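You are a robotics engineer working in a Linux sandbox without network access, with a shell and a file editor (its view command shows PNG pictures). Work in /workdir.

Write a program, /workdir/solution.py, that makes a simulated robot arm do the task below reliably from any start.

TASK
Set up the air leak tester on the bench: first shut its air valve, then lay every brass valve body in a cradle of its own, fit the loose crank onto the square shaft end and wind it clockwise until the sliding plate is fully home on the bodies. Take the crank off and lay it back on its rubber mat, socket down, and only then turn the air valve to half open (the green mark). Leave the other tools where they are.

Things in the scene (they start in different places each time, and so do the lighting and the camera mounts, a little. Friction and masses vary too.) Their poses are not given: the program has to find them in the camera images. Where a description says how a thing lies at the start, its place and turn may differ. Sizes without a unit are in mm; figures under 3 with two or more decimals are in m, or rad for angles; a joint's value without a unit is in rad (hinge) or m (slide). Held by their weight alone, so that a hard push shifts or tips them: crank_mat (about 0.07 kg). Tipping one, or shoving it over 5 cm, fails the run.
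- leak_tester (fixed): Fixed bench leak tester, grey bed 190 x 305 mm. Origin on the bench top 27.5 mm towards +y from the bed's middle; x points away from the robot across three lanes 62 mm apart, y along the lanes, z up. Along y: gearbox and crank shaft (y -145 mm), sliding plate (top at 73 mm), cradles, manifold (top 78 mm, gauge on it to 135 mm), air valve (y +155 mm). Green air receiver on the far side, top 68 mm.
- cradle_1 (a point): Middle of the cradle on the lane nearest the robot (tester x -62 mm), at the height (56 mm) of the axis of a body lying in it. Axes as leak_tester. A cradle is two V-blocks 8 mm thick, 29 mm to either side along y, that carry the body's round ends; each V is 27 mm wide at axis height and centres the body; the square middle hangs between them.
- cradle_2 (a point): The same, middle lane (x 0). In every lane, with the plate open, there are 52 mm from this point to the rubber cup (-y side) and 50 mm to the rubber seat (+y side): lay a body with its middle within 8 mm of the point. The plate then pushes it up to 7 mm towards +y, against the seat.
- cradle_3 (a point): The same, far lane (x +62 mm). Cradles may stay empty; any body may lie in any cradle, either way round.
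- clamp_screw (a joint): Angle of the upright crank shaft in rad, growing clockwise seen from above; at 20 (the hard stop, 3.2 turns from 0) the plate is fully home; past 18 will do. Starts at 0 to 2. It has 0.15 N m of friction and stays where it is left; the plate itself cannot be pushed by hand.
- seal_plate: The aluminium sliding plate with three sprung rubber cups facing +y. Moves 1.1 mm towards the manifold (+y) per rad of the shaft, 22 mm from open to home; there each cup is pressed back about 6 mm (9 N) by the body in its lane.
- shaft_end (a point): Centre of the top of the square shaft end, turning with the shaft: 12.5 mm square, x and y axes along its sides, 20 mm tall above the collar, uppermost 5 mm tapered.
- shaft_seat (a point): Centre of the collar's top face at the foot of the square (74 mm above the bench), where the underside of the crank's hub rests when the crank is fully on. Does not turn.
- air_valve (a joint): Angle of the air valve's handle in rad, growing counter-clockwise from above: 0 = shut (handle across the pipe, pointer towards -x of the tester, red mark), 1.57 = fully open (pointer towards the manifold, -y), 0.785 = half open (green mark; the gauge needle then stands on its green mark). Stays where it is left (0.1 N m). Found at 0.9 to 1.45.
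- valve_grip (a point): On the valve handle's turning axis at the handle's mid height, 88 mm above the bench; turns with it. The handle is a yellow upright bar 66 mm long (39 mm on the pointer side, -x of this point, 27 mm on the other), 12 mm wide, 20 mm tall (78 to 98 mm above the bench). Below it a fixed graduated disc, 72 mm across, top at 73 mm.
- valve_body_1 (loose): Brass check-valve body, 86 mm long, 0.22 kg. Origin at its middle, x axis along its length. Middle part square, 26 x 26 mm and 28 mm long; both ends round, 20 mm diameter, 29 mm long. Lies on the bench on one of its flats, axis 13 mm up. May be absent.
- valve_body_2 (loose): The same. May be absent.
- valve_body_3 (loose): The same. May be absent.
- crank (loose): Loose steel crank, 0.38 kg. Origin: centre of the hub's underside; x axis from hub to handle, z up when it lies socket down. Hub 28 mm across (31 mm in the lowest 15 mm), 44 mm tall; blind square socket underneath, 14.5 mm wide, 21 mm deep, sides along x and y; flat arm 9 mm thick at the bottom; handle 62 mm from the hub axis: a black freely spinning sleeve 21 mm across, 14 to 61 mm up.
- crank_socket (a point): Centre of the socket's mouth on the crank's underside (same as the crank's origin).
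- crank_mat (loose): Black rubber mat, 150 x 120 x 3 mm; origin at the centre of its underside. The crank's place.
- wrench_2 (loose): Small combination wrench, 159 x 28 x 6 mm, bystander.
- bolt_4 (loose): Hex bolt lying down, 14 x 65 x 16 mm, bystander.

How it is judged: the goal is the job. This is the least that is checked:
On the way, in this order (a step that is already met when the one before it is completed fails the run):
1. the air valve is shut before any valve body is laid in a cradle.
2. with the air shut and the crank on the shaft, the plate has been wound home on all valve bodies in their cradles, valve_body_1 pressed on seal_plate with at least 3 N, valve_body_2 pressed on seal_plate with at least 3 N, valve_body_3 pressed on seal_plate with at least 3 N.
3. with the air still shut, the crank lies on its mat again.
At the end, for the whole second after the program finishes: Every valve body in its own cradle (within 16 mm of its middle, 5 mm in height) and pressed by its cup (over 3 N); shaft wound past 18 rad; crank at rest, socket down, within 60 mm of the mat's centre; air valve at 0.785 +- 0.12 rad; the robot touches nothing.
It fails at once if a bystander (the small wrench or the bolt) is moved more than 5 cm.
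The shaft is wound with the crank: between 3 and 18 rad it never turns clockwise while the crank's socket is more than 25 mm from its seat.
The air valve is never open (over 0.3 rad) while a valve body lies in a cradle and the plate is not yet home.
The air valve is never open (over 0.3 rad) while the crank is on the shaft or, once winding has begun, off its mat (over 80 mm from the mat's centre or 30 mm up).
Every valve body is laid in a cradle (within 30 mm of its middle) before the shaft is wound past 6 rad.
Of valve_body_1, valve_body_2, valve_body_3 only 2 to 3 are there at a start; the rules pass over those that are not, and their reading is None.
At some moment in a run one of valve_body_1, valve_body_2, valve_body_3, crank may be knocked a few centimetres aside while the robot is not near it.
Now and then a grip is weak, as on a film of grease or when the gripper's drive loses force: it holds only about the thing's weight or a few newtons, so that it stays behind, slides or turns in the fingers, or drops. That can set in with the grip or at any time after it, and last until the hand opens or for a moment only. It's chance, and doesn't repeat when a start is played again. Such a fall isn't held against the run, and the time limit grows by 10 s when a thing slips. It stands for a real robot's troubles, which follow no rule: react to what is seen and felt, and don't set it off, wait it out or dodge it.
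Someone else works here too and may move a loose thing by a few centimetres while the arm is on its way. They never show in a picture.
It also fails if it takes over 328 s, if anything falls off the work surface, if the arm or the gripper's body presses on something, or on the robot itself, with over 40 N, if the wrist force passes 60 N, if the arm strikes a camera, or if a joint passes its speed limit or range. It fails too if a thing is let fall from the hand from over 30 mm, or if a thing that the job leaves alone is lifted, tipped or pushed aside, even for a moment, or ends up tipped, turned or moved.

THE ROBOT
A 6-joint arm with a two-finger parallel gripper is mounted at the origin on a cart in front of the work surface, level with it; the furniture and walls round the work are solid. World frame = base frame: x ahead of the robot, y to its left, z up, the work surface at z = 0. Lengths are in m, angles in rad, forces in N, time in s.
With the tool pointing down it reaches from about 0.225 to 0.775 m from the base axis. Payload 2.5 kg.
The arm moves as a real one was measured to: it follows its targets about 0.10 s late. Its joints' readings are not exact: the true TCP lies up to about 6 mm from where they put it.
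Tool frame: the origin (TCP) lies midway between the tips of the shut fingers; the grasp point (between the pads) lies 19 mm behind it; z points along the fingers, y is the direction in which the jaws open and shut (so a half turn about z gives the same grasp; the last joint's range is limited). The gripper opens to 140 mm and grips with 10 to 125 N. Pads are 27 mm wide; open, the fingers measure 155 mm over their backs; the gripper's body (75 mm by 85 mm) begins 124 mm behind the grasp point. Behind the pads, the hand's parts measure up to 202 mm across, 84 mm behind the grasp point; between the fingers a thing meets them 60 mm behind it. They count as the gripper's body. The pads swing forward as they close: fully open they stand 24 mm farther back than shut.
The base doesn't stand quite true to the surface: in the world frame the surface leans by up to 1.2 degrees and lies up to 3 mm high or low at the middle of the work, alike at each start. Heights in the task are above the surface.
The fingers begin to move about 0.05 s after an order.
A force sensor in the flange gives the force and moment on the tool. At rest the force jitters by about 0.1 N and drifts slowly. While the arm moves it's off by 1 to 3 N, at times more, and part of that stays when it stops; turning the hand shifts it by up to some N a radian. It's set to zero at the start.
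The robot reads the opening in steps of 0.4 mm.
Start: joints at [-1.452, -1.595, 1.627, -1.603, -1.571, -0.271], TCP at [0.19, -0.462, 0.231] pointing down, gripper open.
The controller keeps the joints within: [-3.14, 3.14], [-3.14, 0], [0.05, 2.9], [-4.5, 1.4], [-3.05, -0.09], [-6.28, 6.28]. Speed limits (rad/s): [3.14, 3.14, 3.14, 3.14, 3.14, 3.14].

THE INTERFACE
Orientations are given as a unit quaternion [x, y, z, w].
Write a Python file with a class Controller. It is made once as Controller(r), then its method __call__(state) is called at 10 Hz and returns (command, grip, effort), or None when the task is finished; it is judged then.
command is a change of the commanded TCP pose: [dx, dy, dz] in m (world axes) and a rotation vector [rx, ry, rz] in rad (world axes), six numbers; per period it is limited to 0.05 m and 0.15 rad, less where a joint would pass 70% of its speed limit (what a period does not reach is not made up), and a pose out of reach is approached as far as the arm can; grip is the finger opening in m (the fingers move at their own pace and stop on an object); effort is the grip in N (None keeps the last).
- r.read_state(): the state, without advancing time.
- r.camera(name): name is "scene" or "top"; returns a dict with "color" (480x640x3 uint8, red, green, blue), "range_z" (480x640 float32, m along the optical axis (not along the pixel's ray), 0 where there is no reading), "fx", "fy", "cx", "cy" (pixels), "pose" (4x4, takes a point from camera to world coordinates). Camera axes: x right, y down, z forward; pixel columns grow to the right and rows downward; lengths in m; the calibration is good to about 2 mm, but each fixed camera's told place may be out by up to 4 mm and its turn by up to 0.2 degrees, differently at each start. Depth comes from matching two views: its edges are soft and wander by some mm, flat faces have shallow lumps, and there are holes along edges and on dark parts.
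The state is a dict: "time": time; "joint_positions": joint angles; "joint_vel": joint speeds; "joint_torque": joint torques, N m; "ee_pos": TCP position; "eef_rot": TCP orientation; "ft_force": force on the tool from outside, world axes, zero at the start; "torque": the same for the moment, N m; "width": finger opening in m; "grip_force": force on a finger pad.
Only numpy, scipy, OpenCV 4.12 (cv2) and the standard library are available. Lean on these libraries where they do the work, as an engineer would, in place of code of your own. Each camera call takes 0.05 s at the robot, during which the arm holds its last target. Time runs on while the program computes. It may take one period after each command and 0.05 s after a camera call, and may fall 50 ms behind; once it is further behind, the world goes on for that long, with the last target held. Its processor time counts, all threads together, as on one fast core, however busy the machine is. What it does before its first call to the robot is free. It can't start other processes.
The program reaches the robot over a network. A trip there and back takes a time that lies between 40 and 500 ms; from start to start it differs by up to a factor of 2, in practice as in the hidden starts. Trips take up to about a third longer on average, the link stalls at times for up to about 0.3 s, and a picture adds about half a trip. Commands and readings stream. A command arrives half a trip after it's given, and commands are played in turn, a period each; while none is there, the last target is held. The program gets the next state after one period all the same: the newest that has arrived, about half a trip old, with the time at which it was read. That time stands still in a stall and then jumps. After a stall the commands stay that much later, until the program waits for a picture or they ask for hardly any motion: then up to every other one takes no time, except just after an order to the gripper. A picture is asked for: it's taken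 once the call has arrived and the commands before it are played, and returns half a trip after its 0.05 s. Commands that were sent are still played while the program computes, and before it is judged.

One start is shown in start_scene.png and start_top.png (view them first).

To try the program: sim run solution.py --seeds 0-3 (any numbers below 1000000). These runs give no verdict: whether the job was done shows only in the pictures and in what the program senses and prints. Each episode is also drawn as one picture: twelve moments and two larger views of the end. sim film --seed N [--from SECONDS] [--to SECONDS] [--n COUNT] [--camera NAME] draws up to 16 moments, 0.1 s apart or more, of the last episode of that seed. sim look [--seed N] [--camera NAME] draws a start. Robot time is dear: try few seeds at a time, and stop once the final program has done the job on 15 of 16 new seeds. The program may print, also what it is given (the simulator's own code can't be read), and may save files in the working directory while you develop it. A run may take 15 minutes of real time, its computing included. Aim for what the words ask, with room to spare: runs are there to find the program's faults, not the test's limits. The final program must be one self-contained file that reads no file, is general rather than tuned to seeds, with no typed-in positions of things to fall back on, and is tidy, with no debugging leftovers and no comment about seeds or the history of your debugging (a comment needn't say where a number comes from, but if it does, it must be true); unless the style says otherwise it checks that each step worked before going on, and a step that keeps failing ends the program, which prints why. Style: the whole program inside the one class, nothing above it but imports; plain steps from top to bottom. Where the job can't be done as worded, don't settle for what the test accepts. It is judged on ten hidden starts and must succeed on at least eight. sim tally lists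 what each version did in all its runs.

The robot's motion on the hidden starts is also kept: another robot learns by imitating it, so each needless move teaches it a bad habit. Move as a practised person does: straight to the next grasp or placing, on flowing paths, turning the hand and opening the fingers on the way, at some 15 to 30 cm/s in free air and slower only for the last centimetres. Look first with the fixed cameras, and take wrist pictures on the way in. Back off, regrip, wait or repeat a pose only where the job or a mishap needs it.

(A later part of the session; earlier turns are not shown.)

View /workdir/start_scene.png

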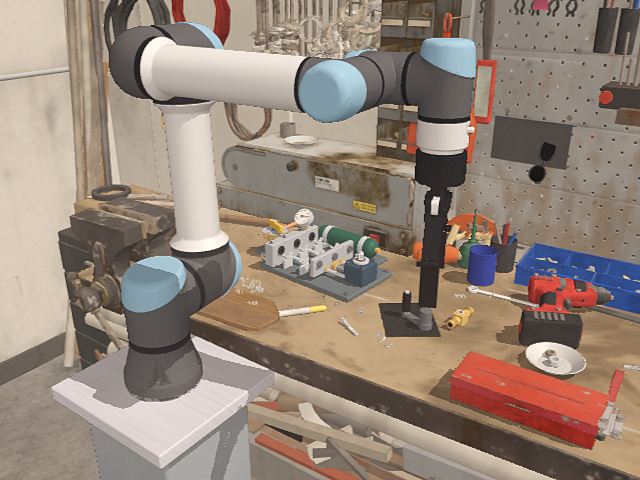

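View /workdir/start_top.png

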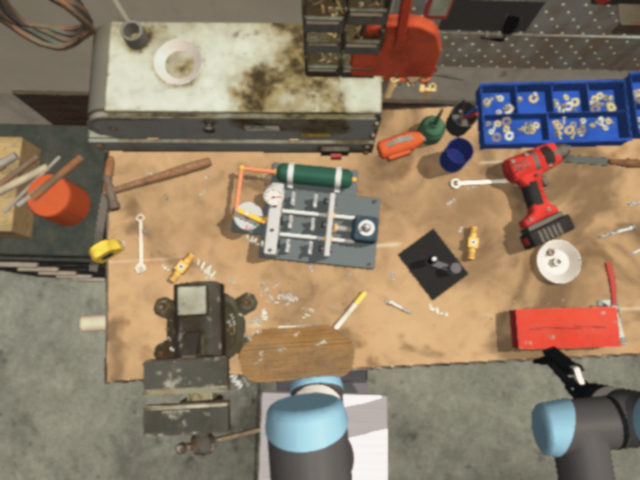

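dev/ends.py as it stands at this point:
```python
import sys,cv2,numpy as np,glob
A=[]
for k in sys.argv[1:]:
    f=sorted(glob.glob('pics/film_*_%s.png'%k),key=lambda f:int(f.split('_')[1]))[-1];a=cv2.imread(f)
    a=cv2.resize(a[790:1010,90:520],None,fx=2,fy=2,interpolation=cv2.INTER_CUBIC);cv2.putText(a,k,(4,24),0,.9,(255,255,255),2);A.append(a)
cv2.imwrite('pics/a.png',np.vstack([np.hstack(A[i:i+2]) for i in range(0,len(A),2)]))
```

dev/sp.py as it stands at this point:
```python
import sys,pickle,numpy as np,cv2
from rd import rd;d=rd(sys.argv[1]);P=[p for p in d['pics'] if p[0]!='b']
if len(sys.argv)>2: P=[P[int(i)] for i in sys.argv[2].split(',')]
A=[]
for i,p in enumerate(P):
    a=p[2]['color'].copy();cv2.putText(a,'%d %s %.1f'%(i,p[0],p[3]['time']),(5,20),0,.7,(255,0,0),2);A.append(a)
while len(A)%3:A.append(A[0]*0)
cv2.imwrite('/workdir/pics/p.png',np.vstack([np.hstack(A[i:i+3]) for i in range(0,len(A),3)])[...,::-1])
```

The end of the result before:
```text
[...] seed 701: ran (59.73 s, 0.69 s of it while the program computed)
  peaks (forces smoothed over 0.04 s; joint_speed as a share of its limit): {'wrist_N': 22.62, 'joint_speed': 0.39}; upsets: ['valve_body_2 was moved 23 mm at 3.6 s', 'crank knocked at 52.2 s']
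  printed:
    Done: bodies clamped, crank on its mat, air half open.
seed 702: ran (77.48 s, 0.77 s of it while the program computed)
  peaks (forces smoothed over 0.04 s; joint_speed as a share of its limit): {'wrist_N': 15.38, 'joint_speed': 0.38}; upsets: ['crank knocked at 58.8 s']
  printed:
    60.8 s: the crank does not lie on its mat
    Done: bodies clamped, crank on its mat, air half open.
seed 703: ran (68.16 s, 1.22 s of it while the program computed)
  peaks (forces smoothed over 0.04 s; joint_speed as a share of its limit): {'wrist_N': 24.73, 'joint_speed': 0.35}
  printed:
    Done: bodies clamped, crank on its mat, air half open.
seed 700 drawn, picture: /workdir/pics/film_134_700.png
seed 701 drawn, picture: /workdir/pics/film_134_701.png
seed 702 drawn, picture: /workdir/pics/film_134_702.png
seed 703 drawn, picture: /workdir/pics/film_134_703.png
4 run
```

```bash
cd /workdir; sim run solution.py --seeds 704-707; python3 dev/ends.py 700 701 702 703 704 705 706 707
```

View /workdir/pics/a.png

```text
seed 704: ran (64.22 s, 0.5 s of it while the program computed)
  peaks (forces smoothed over 0.04 s; joint_speed as a share of its limit): {'wrist_N': 26.66, 'joint_speed': 0.4}; upsets: ['valve_body_1 was moved 15 mm at 3.2 s', 'valve_body_1 knocked at 26.0 s']
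  printed:
    49.0 s: the thing in the fingers was lost
    Done: bodies clamped, crank on its mat, air half open.
seed 705: ran (71.61 s, 0.69 s of it while the program computed)
  peaks (forces smoothed over 0.04 s; joint_speed as a share of its limit): {'wrist_N': 22.03, 'joint_speed': 0.4}; upsets: ['valve_body_1 was moved 32 mm at 3.5 s', 'valve_body_1 knocked at 50.9 s']
  printed:
    Done: bodies clamped, crank on its mat, air half open.
seed 706: ran (80.31 s, 1.12 s of it while the program computed)
  peaks (forces smoothed over 0.04 s; joint_speed as a share of its limit): {'wrist_N': 28.73, 'joint_speed': 0.31}; upsets: ['crank knocked at 23.4 s']
  printed:
    39.9 s: the thing in the fingers was lost
    Done: bodies clamped, crank on its mat, air half open.
seed 707: ran (106.97 s, 1.77 s of it while the program computed)
  peaks (forces smoothed over 0.04 s; joint_speed as a share of its limit): {'wrist_N': 31.72, 'joint_speed': 0.39}; upsets: ['crank knocked at 66.1 s']
  printed:
    28.7 s: the crank has slipped in the fingers
    68.3 s: the crank does not lie on its mat
    Done: bodies clamped, crank on its mat, air half open.
seed 704 drawn, picture: /workdir/pics/film_138_704.png
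seed 705 drawn, picture: /workdir/pics/film_138_705.png
seed 706 drawn, picture: /workdir/pics/film_138_706.png
seed 707 drawn, picture: /workdir/pics/film_138_707.png
4 run
```

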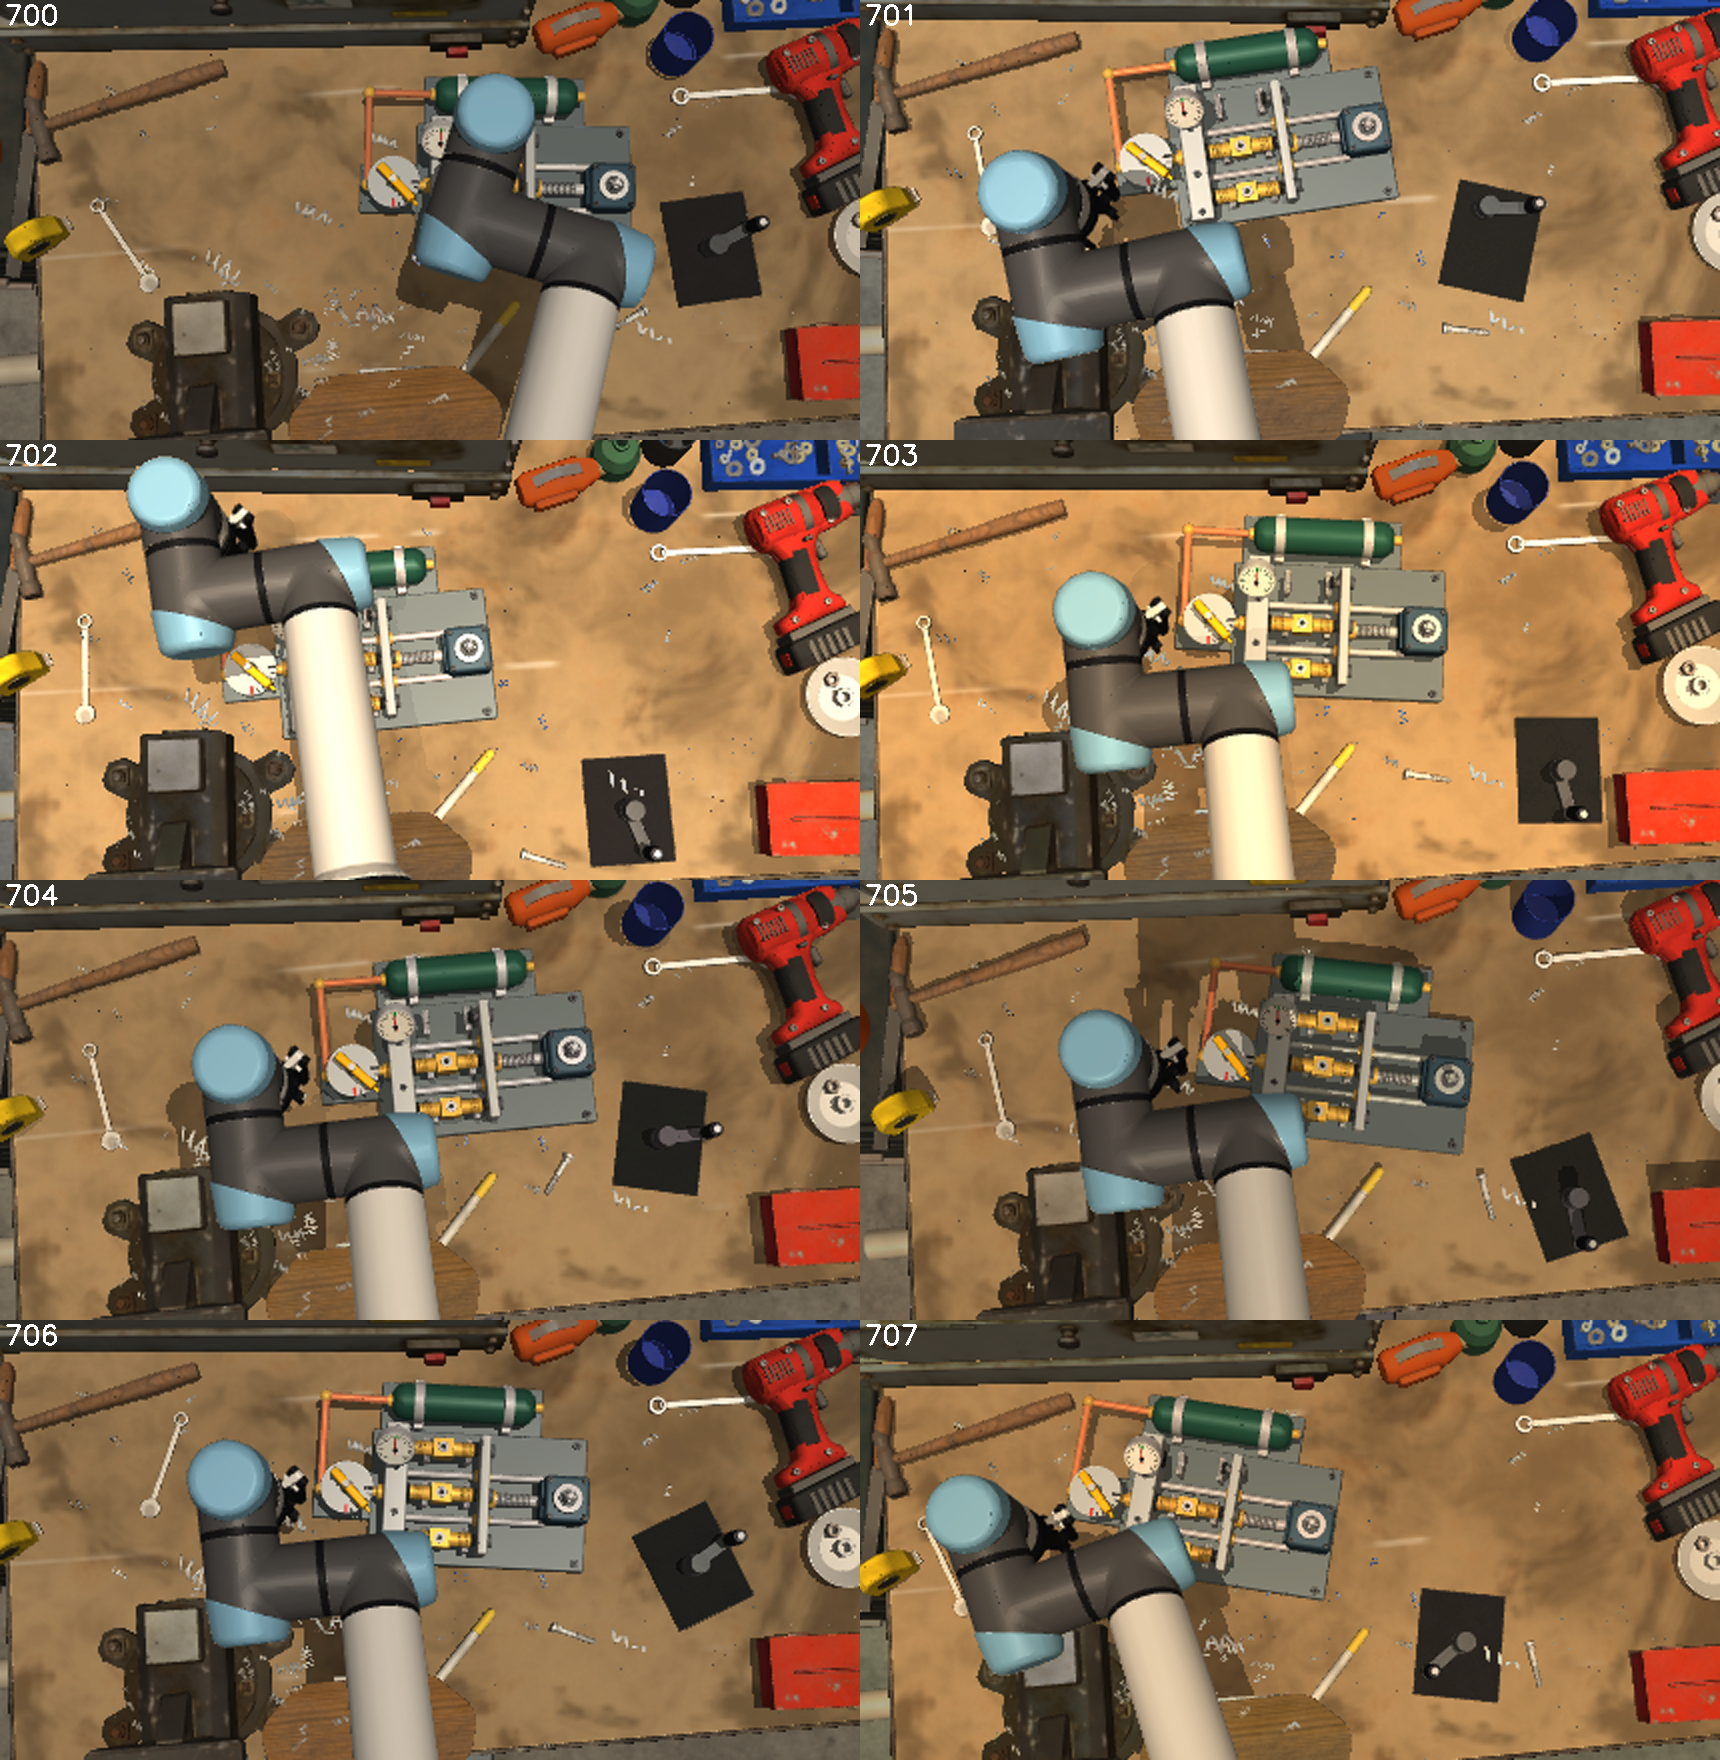

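```bash
cd /workdir; sim run solution.py --seeds 708-711
```

```text
seed 708: ran (67.93 s, 1.04 s of it while the program computed)
  peaks (forces smoothed over 0.04 s; joint_speed as a share of its limit): {'wrist_N': 27.75, 'joint_speed': 0.38}; upsets: ['valve_body_1 knocked at 42.3 s']
  printed:
    27.0 s: the thing in the fingers was lost
    Done: bodies clamped, crank on its mat, air half open.
seed 709: ran (75.62 s, 0.75 s of it while the program computed)
  peaks (forces smoothed over 0.04 s; joint_speed as a share of its limit): {'wrist_N': 26.55, 'joint_speed': 0.36}; upsets: ['valve_body_1 was moved 29 mm at 17.6 s', 'crank knocked at 55.6 s']
  printed:
    57.6 s: the crank does not lie on its mat
    Done: bodies clamped, crank on its mat, air half open.
seed 710: ran (75.28 s, 0.82 s of it while the program computed)
  peaks (forces smoothed over 0.04 s; joint_speed as a share of its limit): {'wrist_N': 24.0, 'joint_speed': 0.36}; upsets: ['crank knocked at 54.7 s']
  printed:
    57.1 s: the crank does not lie on its mat
    Done: bodies clamped, crank on its mat, air half open.
seed 711: ran (73.38 s, 0.96 s of it while the program computed)
  peaks (forces smoothed over 0.04 s; joint_speed as a share of its limit): {'wrist_N': 26.29, 'joint_speed': 0.39}; upsets: ['valve_body_1 was moved 17 mm at 3.7 s']
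  printed:
    Done: bodies clamped, crank on its mat, air half open.
seed 708 drawn, picture: /workdir/pics/film_142_708.png
seed 709 drawn, picture: /workdir/pics/film_142_709.png
seed 710 drawn, picture: /workdir/pics/film_142_710.png
seed 711 drawn, picture: /workdir/pics/film_142_711.png
4 run
```

```bash
cd /workdir; sim run solution.py --seeds 712-715; python3 dev/ends.py 708 709 710 711 712 713 714 715; python3 - <<'EOF'
import cv2,glob,numpy as np
A=[]
for k in range(700,716):
    a=cv2.imread(glob.glob('pics/film_*_%d.png'%k)[0]);a=cv2.resize(a[830:970,830:1030],None,fx=2.2,fy=2.2,interpolation=cv2.INTER_CUBIC);cv2.putText(a,str(k),(4,24),0,.9,(255,255,255),2);A.append(a)
cv2.imwrite('pics/p.png',np.vstack([np.hstack(A[i:i+4]) for i in range(0,16,4)]))
EOF
sim tally | tail -4
```

View /workdir/pics/a.png

View /workdir/pics/p.png

```text
seed 712: ran (62.65 s, 0.52 s of it while the program computed)
  peaks (forces smoothed over 0.04 s; joint_speed as a share of its limit): {'wrist_N': 13.05, 'joint_speed': 0.34}; upsets: ['valve_body_1 was moved 18 mm at 16.9 s']
  printed:
    Done: bodies clamped, crank on its mat, air half open.
seed 713: ran (71.13 s, 0.77 s of it while the program computed)
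  peaks (forces smoothed over 0.04 s; joint_speed as a share of its limit): {'wrist_N': 36.16, 'joint_speed': 0.4}; upsets: ['valve_body_1 was moved 25 mm at 3.5 s']
  printed:
    Done: bodies clamped, crank on its mat, air half open.
seed 714: ran (72.53 s, 0.58 s of it while the program computed)
  peaks (forces smoothed over 0.04 s; joint_speed as a share of its limit): {'wrist_N': 26.95, 'joint_speed': 0.36}
  printed:
    18.6 s: the thing in the fingers was lost
    Done: bodies clamped, crank on its mat, air half open.
seed 715: ran (65.61 s, 0.6 s of it while the program computed)
  peaks (forces smoothed over 0.04 s; joint_speed as a share of its limit): {'wrist_N': 23.68, 'joint_speed': 0.38}; upsets: ['valve_body_1 was moved 33 mm at 4.0 s']
  printed:
    Done: bodies clamped, crank on its mat, air half open.
seed 712 drawn, picture: /workdir/pics/film_146_712.png
seed 713 drawn, picture: /workdir/pics/film_146_713.png
seed 714 drawn, picture: /workdir/pics/film_146_714.png
seed 715 drawn, picture: /workdir/pics/film_146_715.png
4 run
version 25, solution.py: 1 runs, on seeds 505; peak wrist force 24 N, highest fall 1 mm, largest shift of a thing to be left alone 0 mm
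version 26, solution.py: 8 runs, on seeds 600-607; peak wrist force 42 N, highest fall 1 mm, largest shift of a thing to be left alone 0 mm
version 27, solution.py: 1 runs, on seeds 605; peak wrist force 30 N, highest fall 1 mm, largest shift of a thing to be left alone 0 mm
version 28, solution.py as it stands: 16 runs, on seeds 700-715; peak wrist force 36 N, highest fall 1 mm, largest shift of a thing to be left alone 13 mm
```

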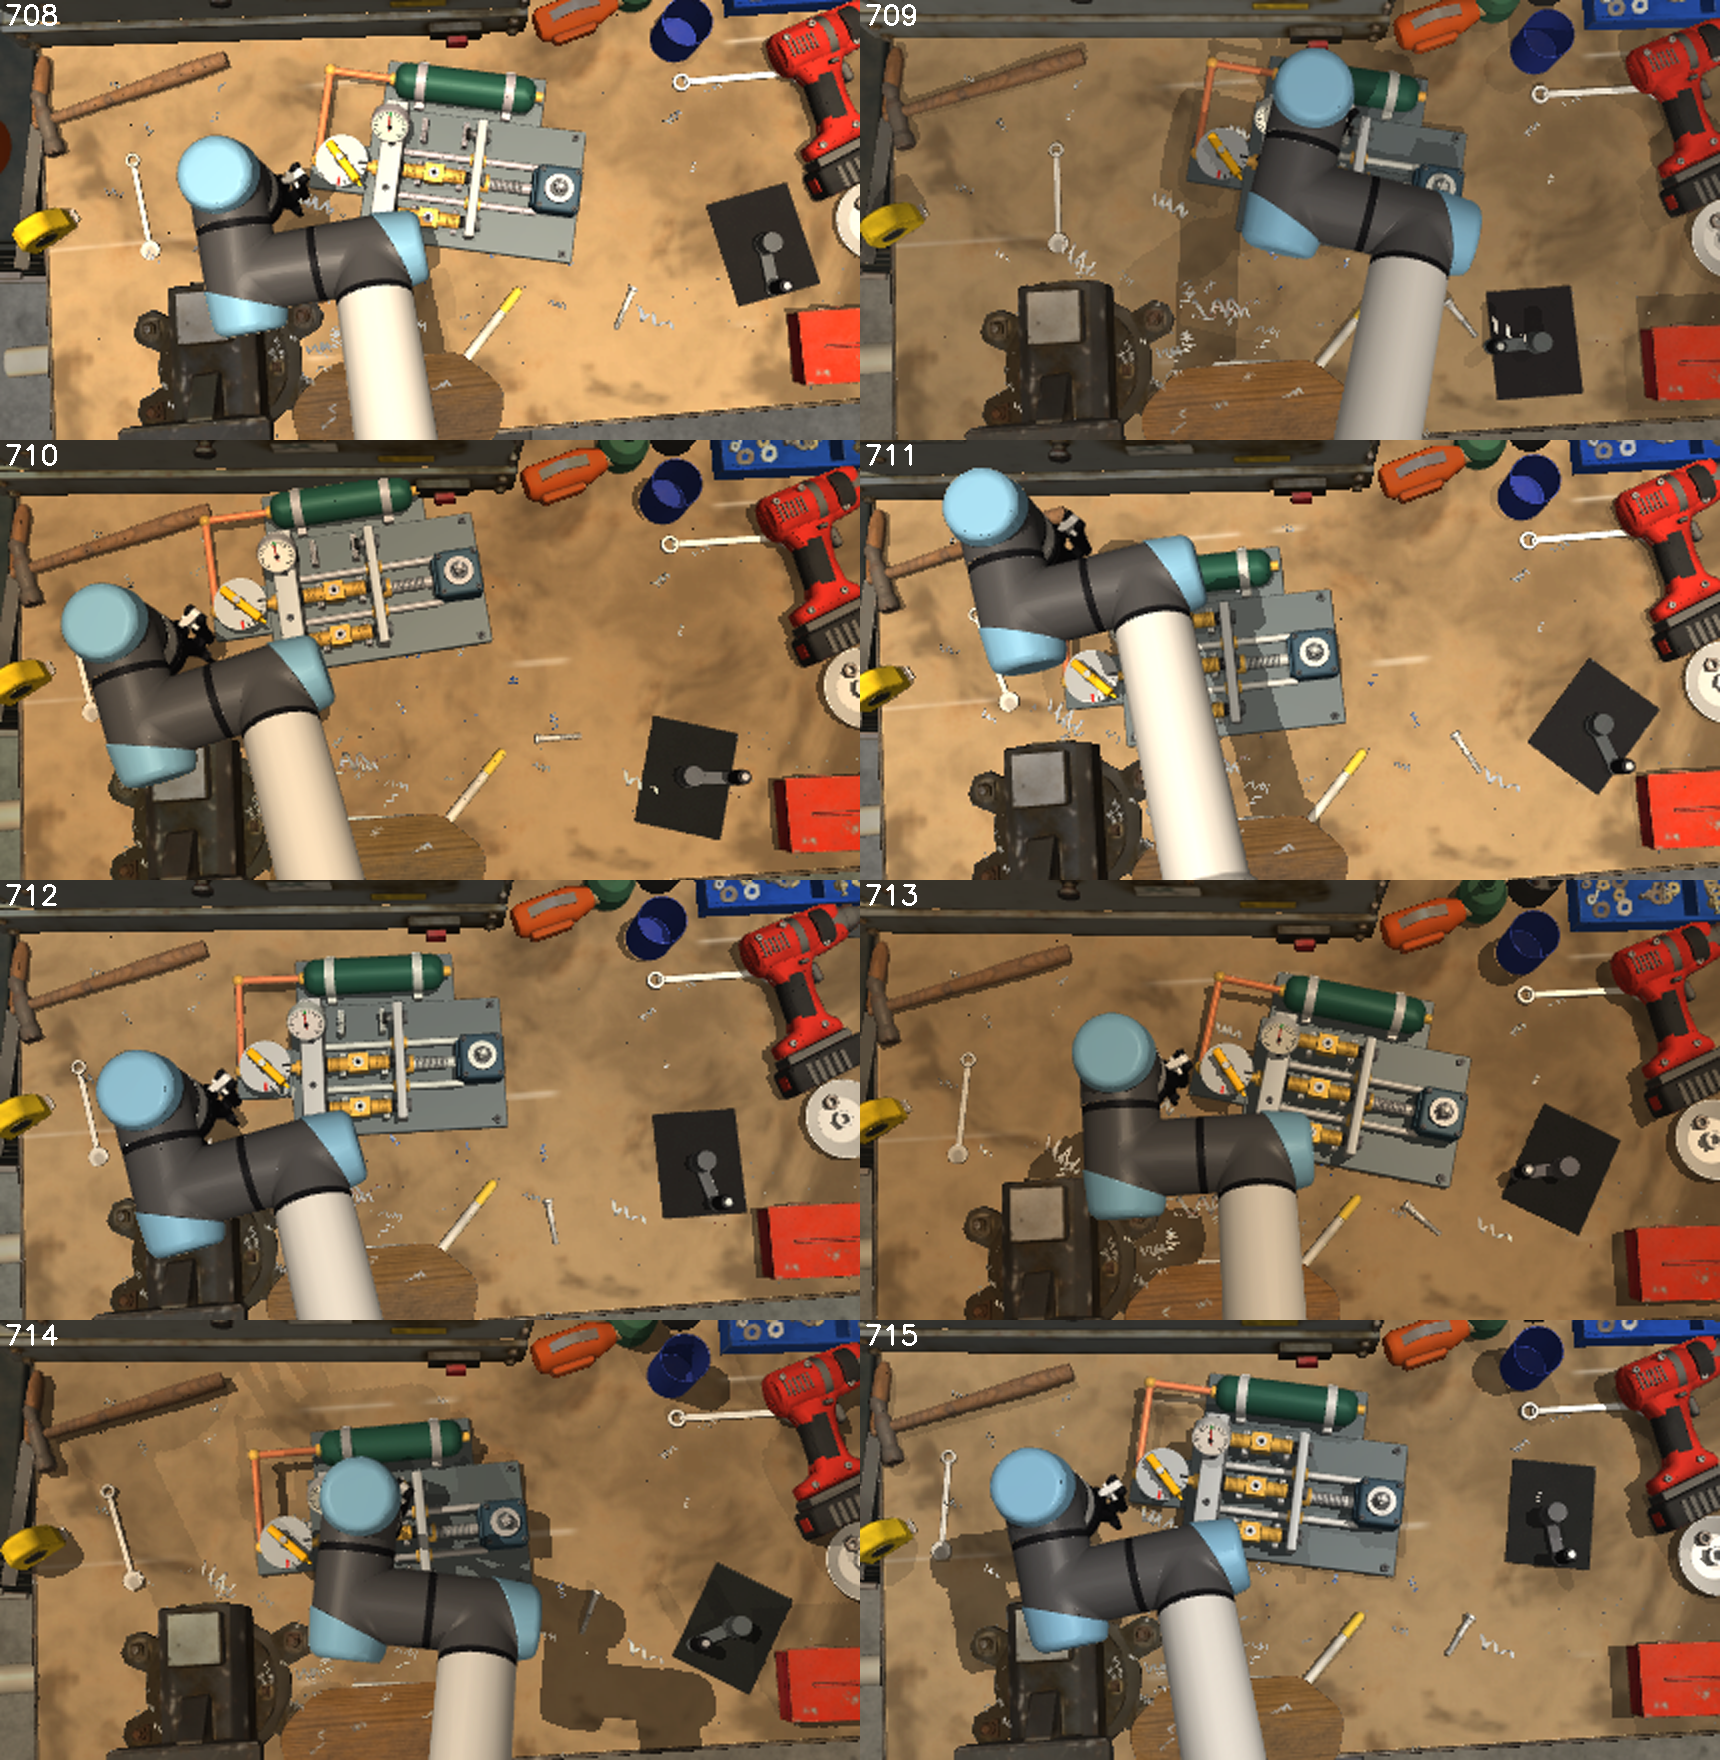

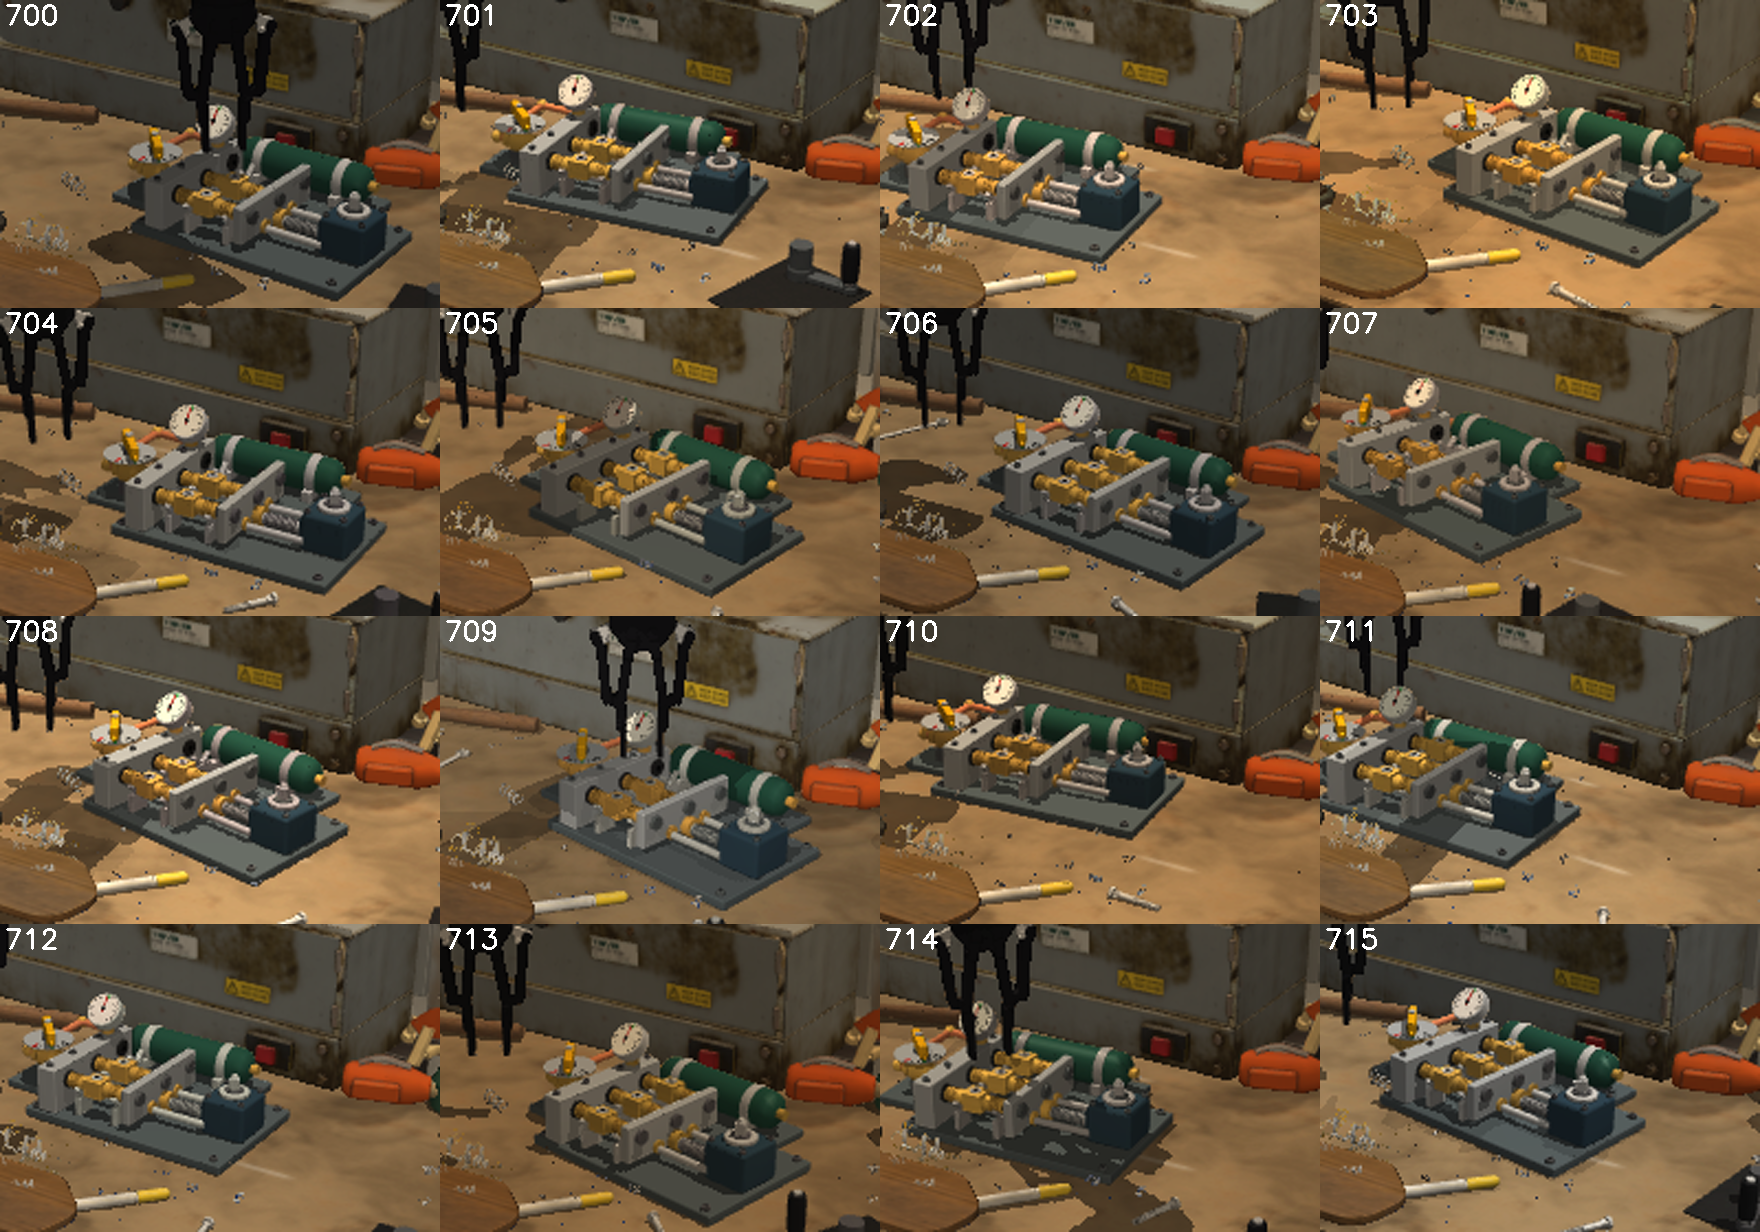

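```bash
cd /workdir; for k in $(seq 700 715); do sim film --seed $k --from 0 --n 2 --camera top | awk '{print $2}'; done > out.txt; python3 - <<'EOF'
import cv2,numpy as np
F=[l.strip() for l in open('out.txt')];A=[]
for f in F:
    a=cv2.imread(f);h,w=a.shape[:2]
    if not A:print(a.shape)
    x,y=a[:,:w//2],a[:,w//2:w//2*2];g=lambda i:cv2.cvtColor(i,cv2.COLOR_BGR2GRAY)
    o=np.dstack([g(x),g(x),g(y)]);s=h/480;o=cv2.resize(o[int(150*s):int(350*s),int(90*s):int(540*s)],(450,200));cv2.putText(o,f[-7:-4],(4,20),0,.7,(0,255,0),2);A.append(o)
cv2.imwrite('pics/a.png',np.vstack([np.hstack(A[i:i+4]) for i in range(0,16,4)]))
EOF
```

View /workdir/pics/a.png

```text
(450, 1200, 3)
```

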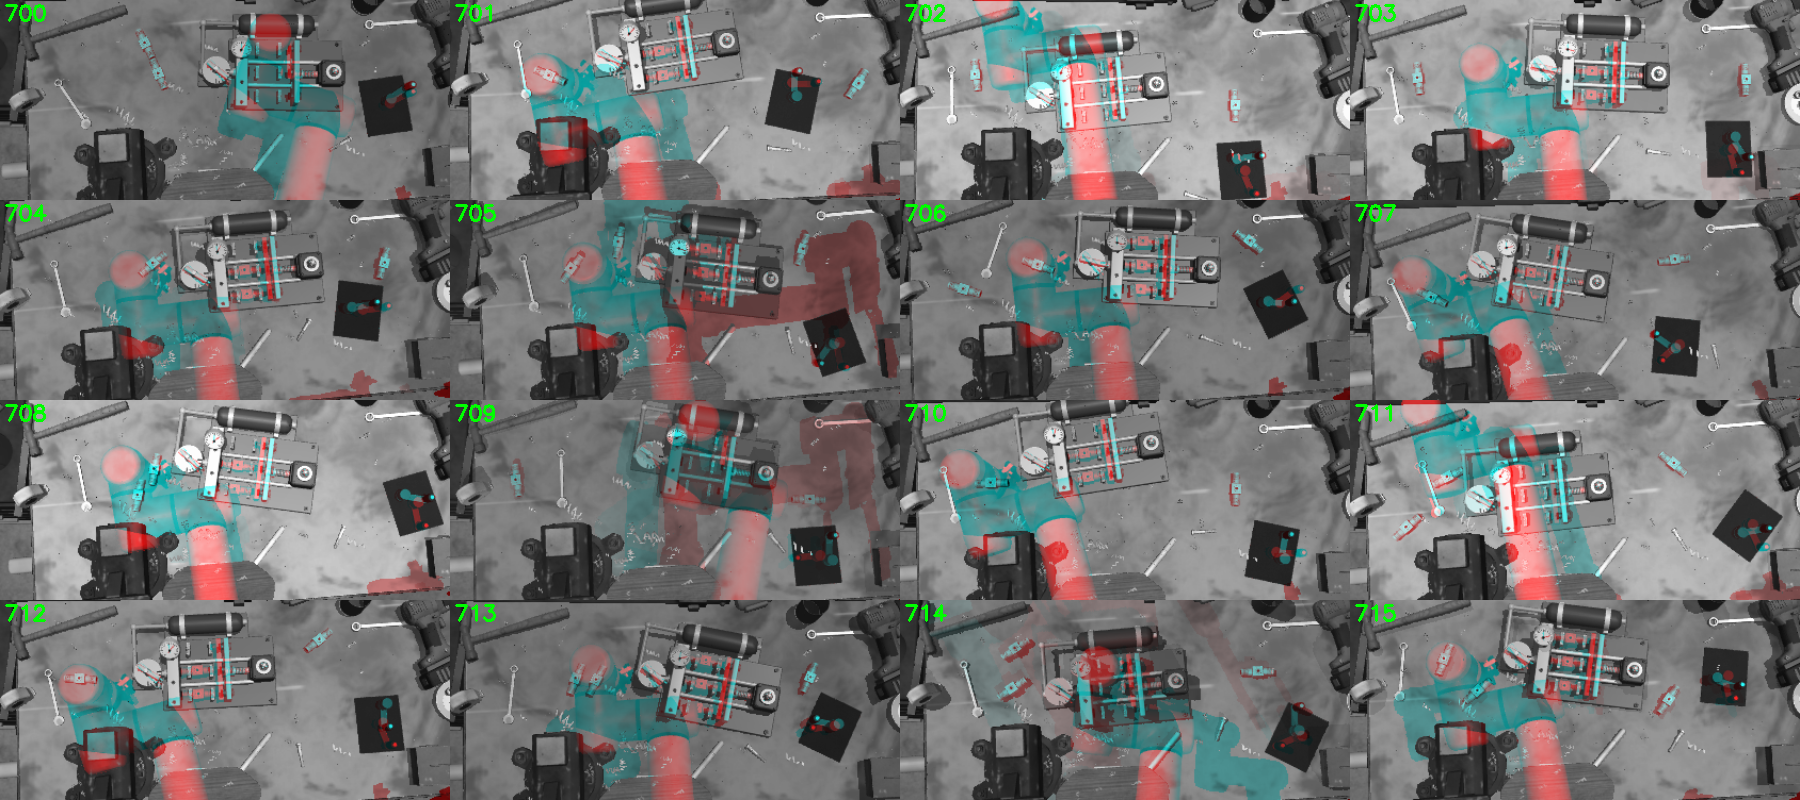

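```bash
cd /workdir; cat > dev/shift.py <<'EOF'
import cv2,numpy as np,subprocess
A=[]
for k,t in ((700,85),(701,45),(711,50),(707,50),(710,45),(709,71)):
    f=subprocess.run(f'sim film --seed {k} --from 0 --to {t} --n 2 --camera top',shell=True,capture_output=True,text=True).stdout.split()[1]
    a=cv2.imread(f);x,y=a[:,:600],a[:,600:];g=lambda i:cv2.cvtColor(i,cv2.COLOR_BGR2GRAY)
    o=cv2.resize(np.dstack([g(x),g(x),g(y)])[150:330,80:510],None,fx=2,fy=2,interpolation=cv2.INTER_CUBIC);cv2.putText(o,str(k),(4,20),0,.7,(0,255,0),2);A.append(o)
cv2.imwrite('pics/a.png',np.vstack([np.hstack(A[i:i+2]) for i in range(0,6,2)]))
EOF
python3 dev/shift.py
```

View /workdir/pics/a.png

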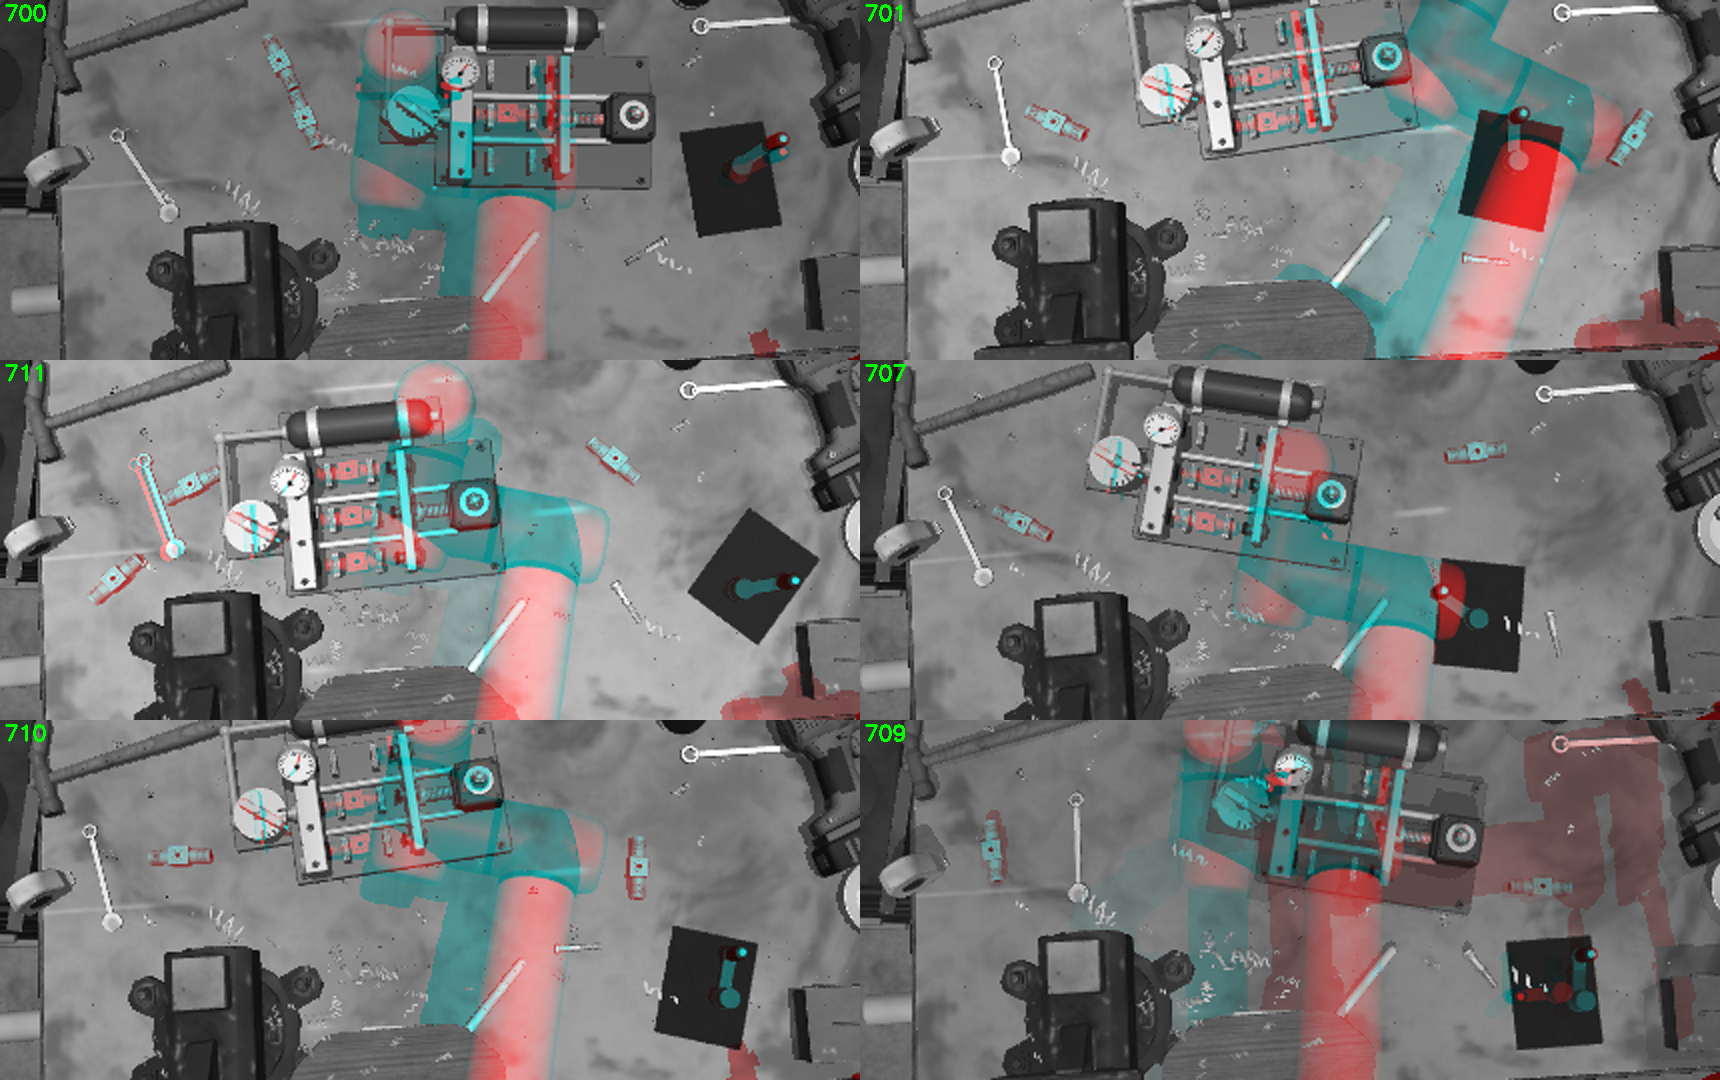

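```bash
cd /workdir; f=$(sim film --seed 711 --from 5 --to 35 --n 16 --camera top | awk '{print $2}'); python3 - $f <<'EOF'
import cv2,sys,numpy as np
a=cv2.imread(sys.argv[1]);h,w=a.shape[0]//4,a.shape[1]//4
T=[a[i*h:(i+1)*h,j*w:(j+1)*w] for i in range(4) for j in range(4)]
T=[cv2.resize(t[70:150,35:135],None,fx=4,fy=4,interpolation=cv2.INTER_CUBIC) for t in T]
for i,t in enumerate(T):cv2.putText(t,'%d s'%(5+2*i),(4,20),0,.7,(0,255,0),2)
cv2.imwrite('pics/a.png',np.vstack([np.hstack(T[i:i+4]) for i in range(0,16,4)]))
EOF
head -8 solution.py; grep -nE "print\(|open\(|seed|pickle" solution.py; sim tally | tail -1
```

View /workdir/pics/a.png

```text
import cv2
import numpy as np
from scipy import ndimage, optimize, spatial
from scipy.spatial.transform import Rotation


class Controller:
    """Sets up the air leak tester.
59:            print("Stopped:", why)
69:        print("Done: bodies clamped, crank on its mat, air half open.")
76:                print(f"{self.state['time']:.1f} s: {why}")
618:                print(why)
version 28, solution.py as it stands: 16 runs, on seeds 700-715; peak wrist force 36 N, highest fall 1 mm, largest shift of a thing to be left alone 13 mm
```

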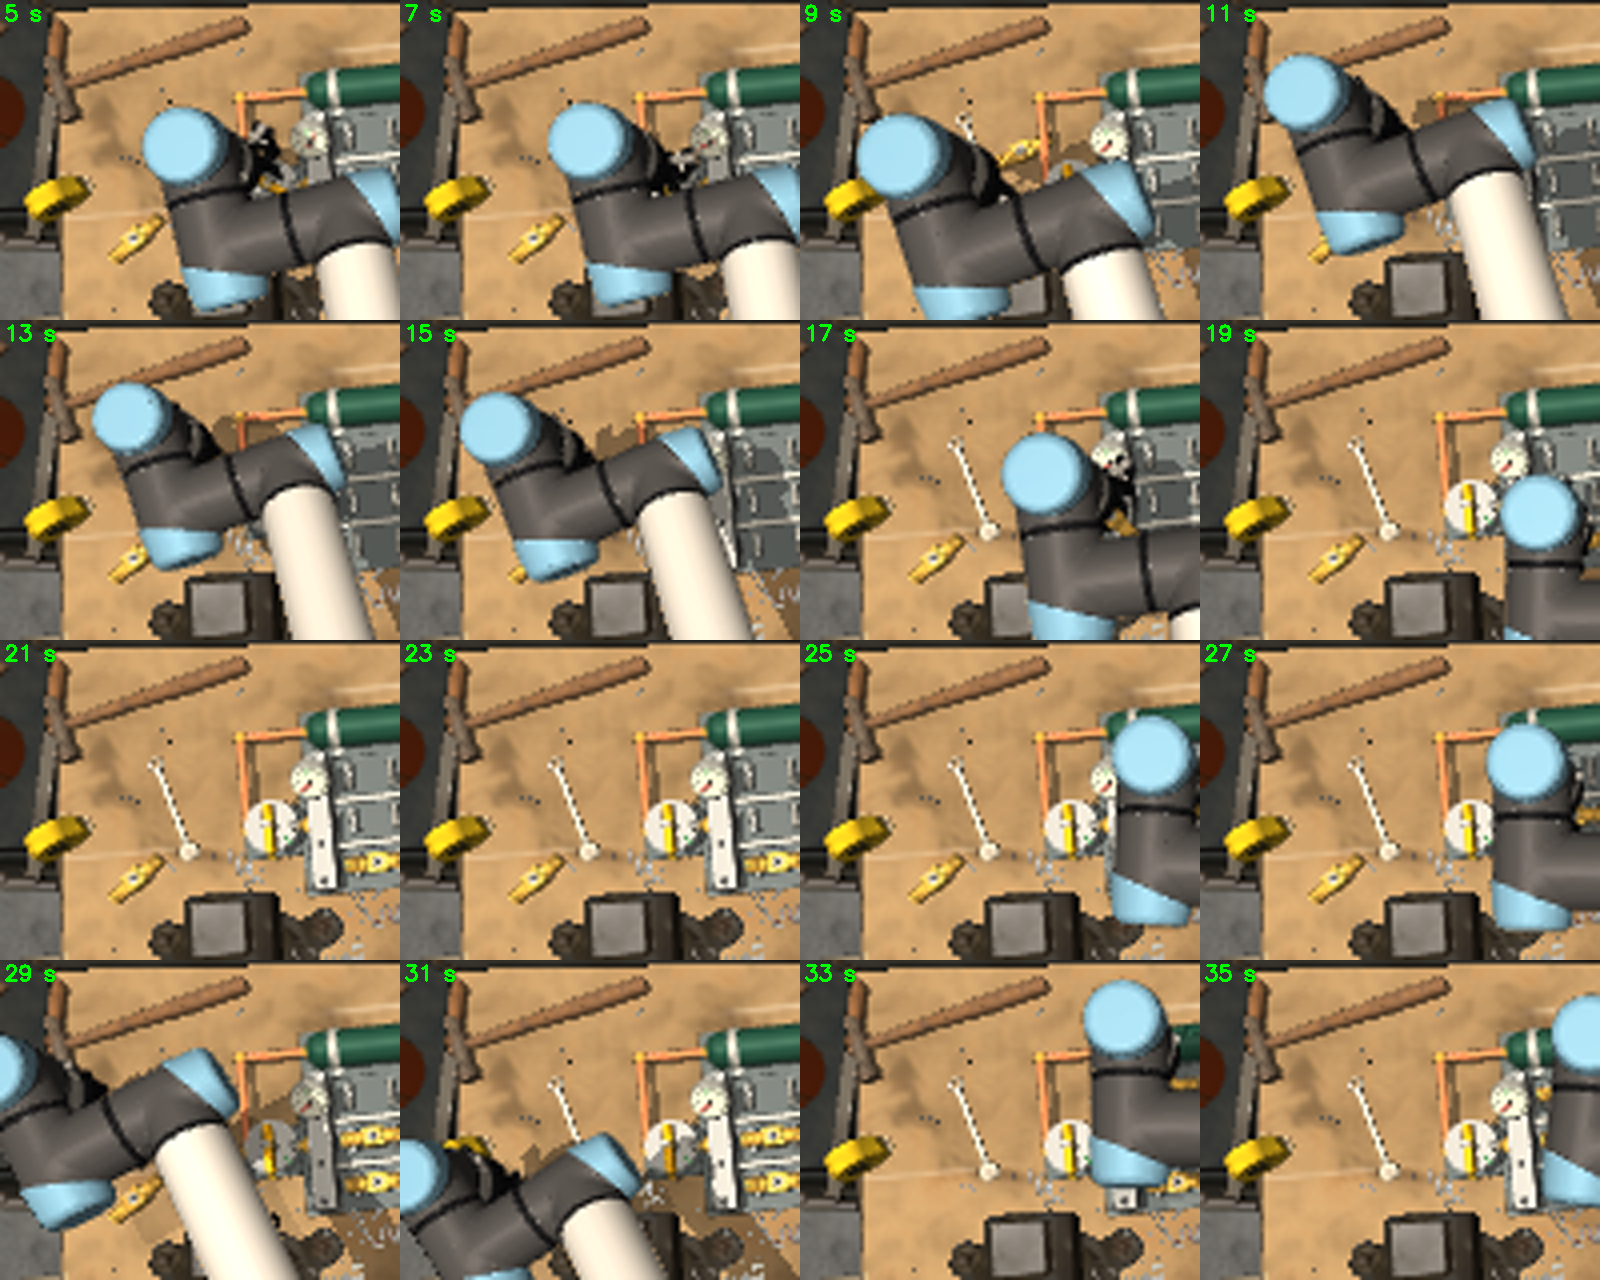

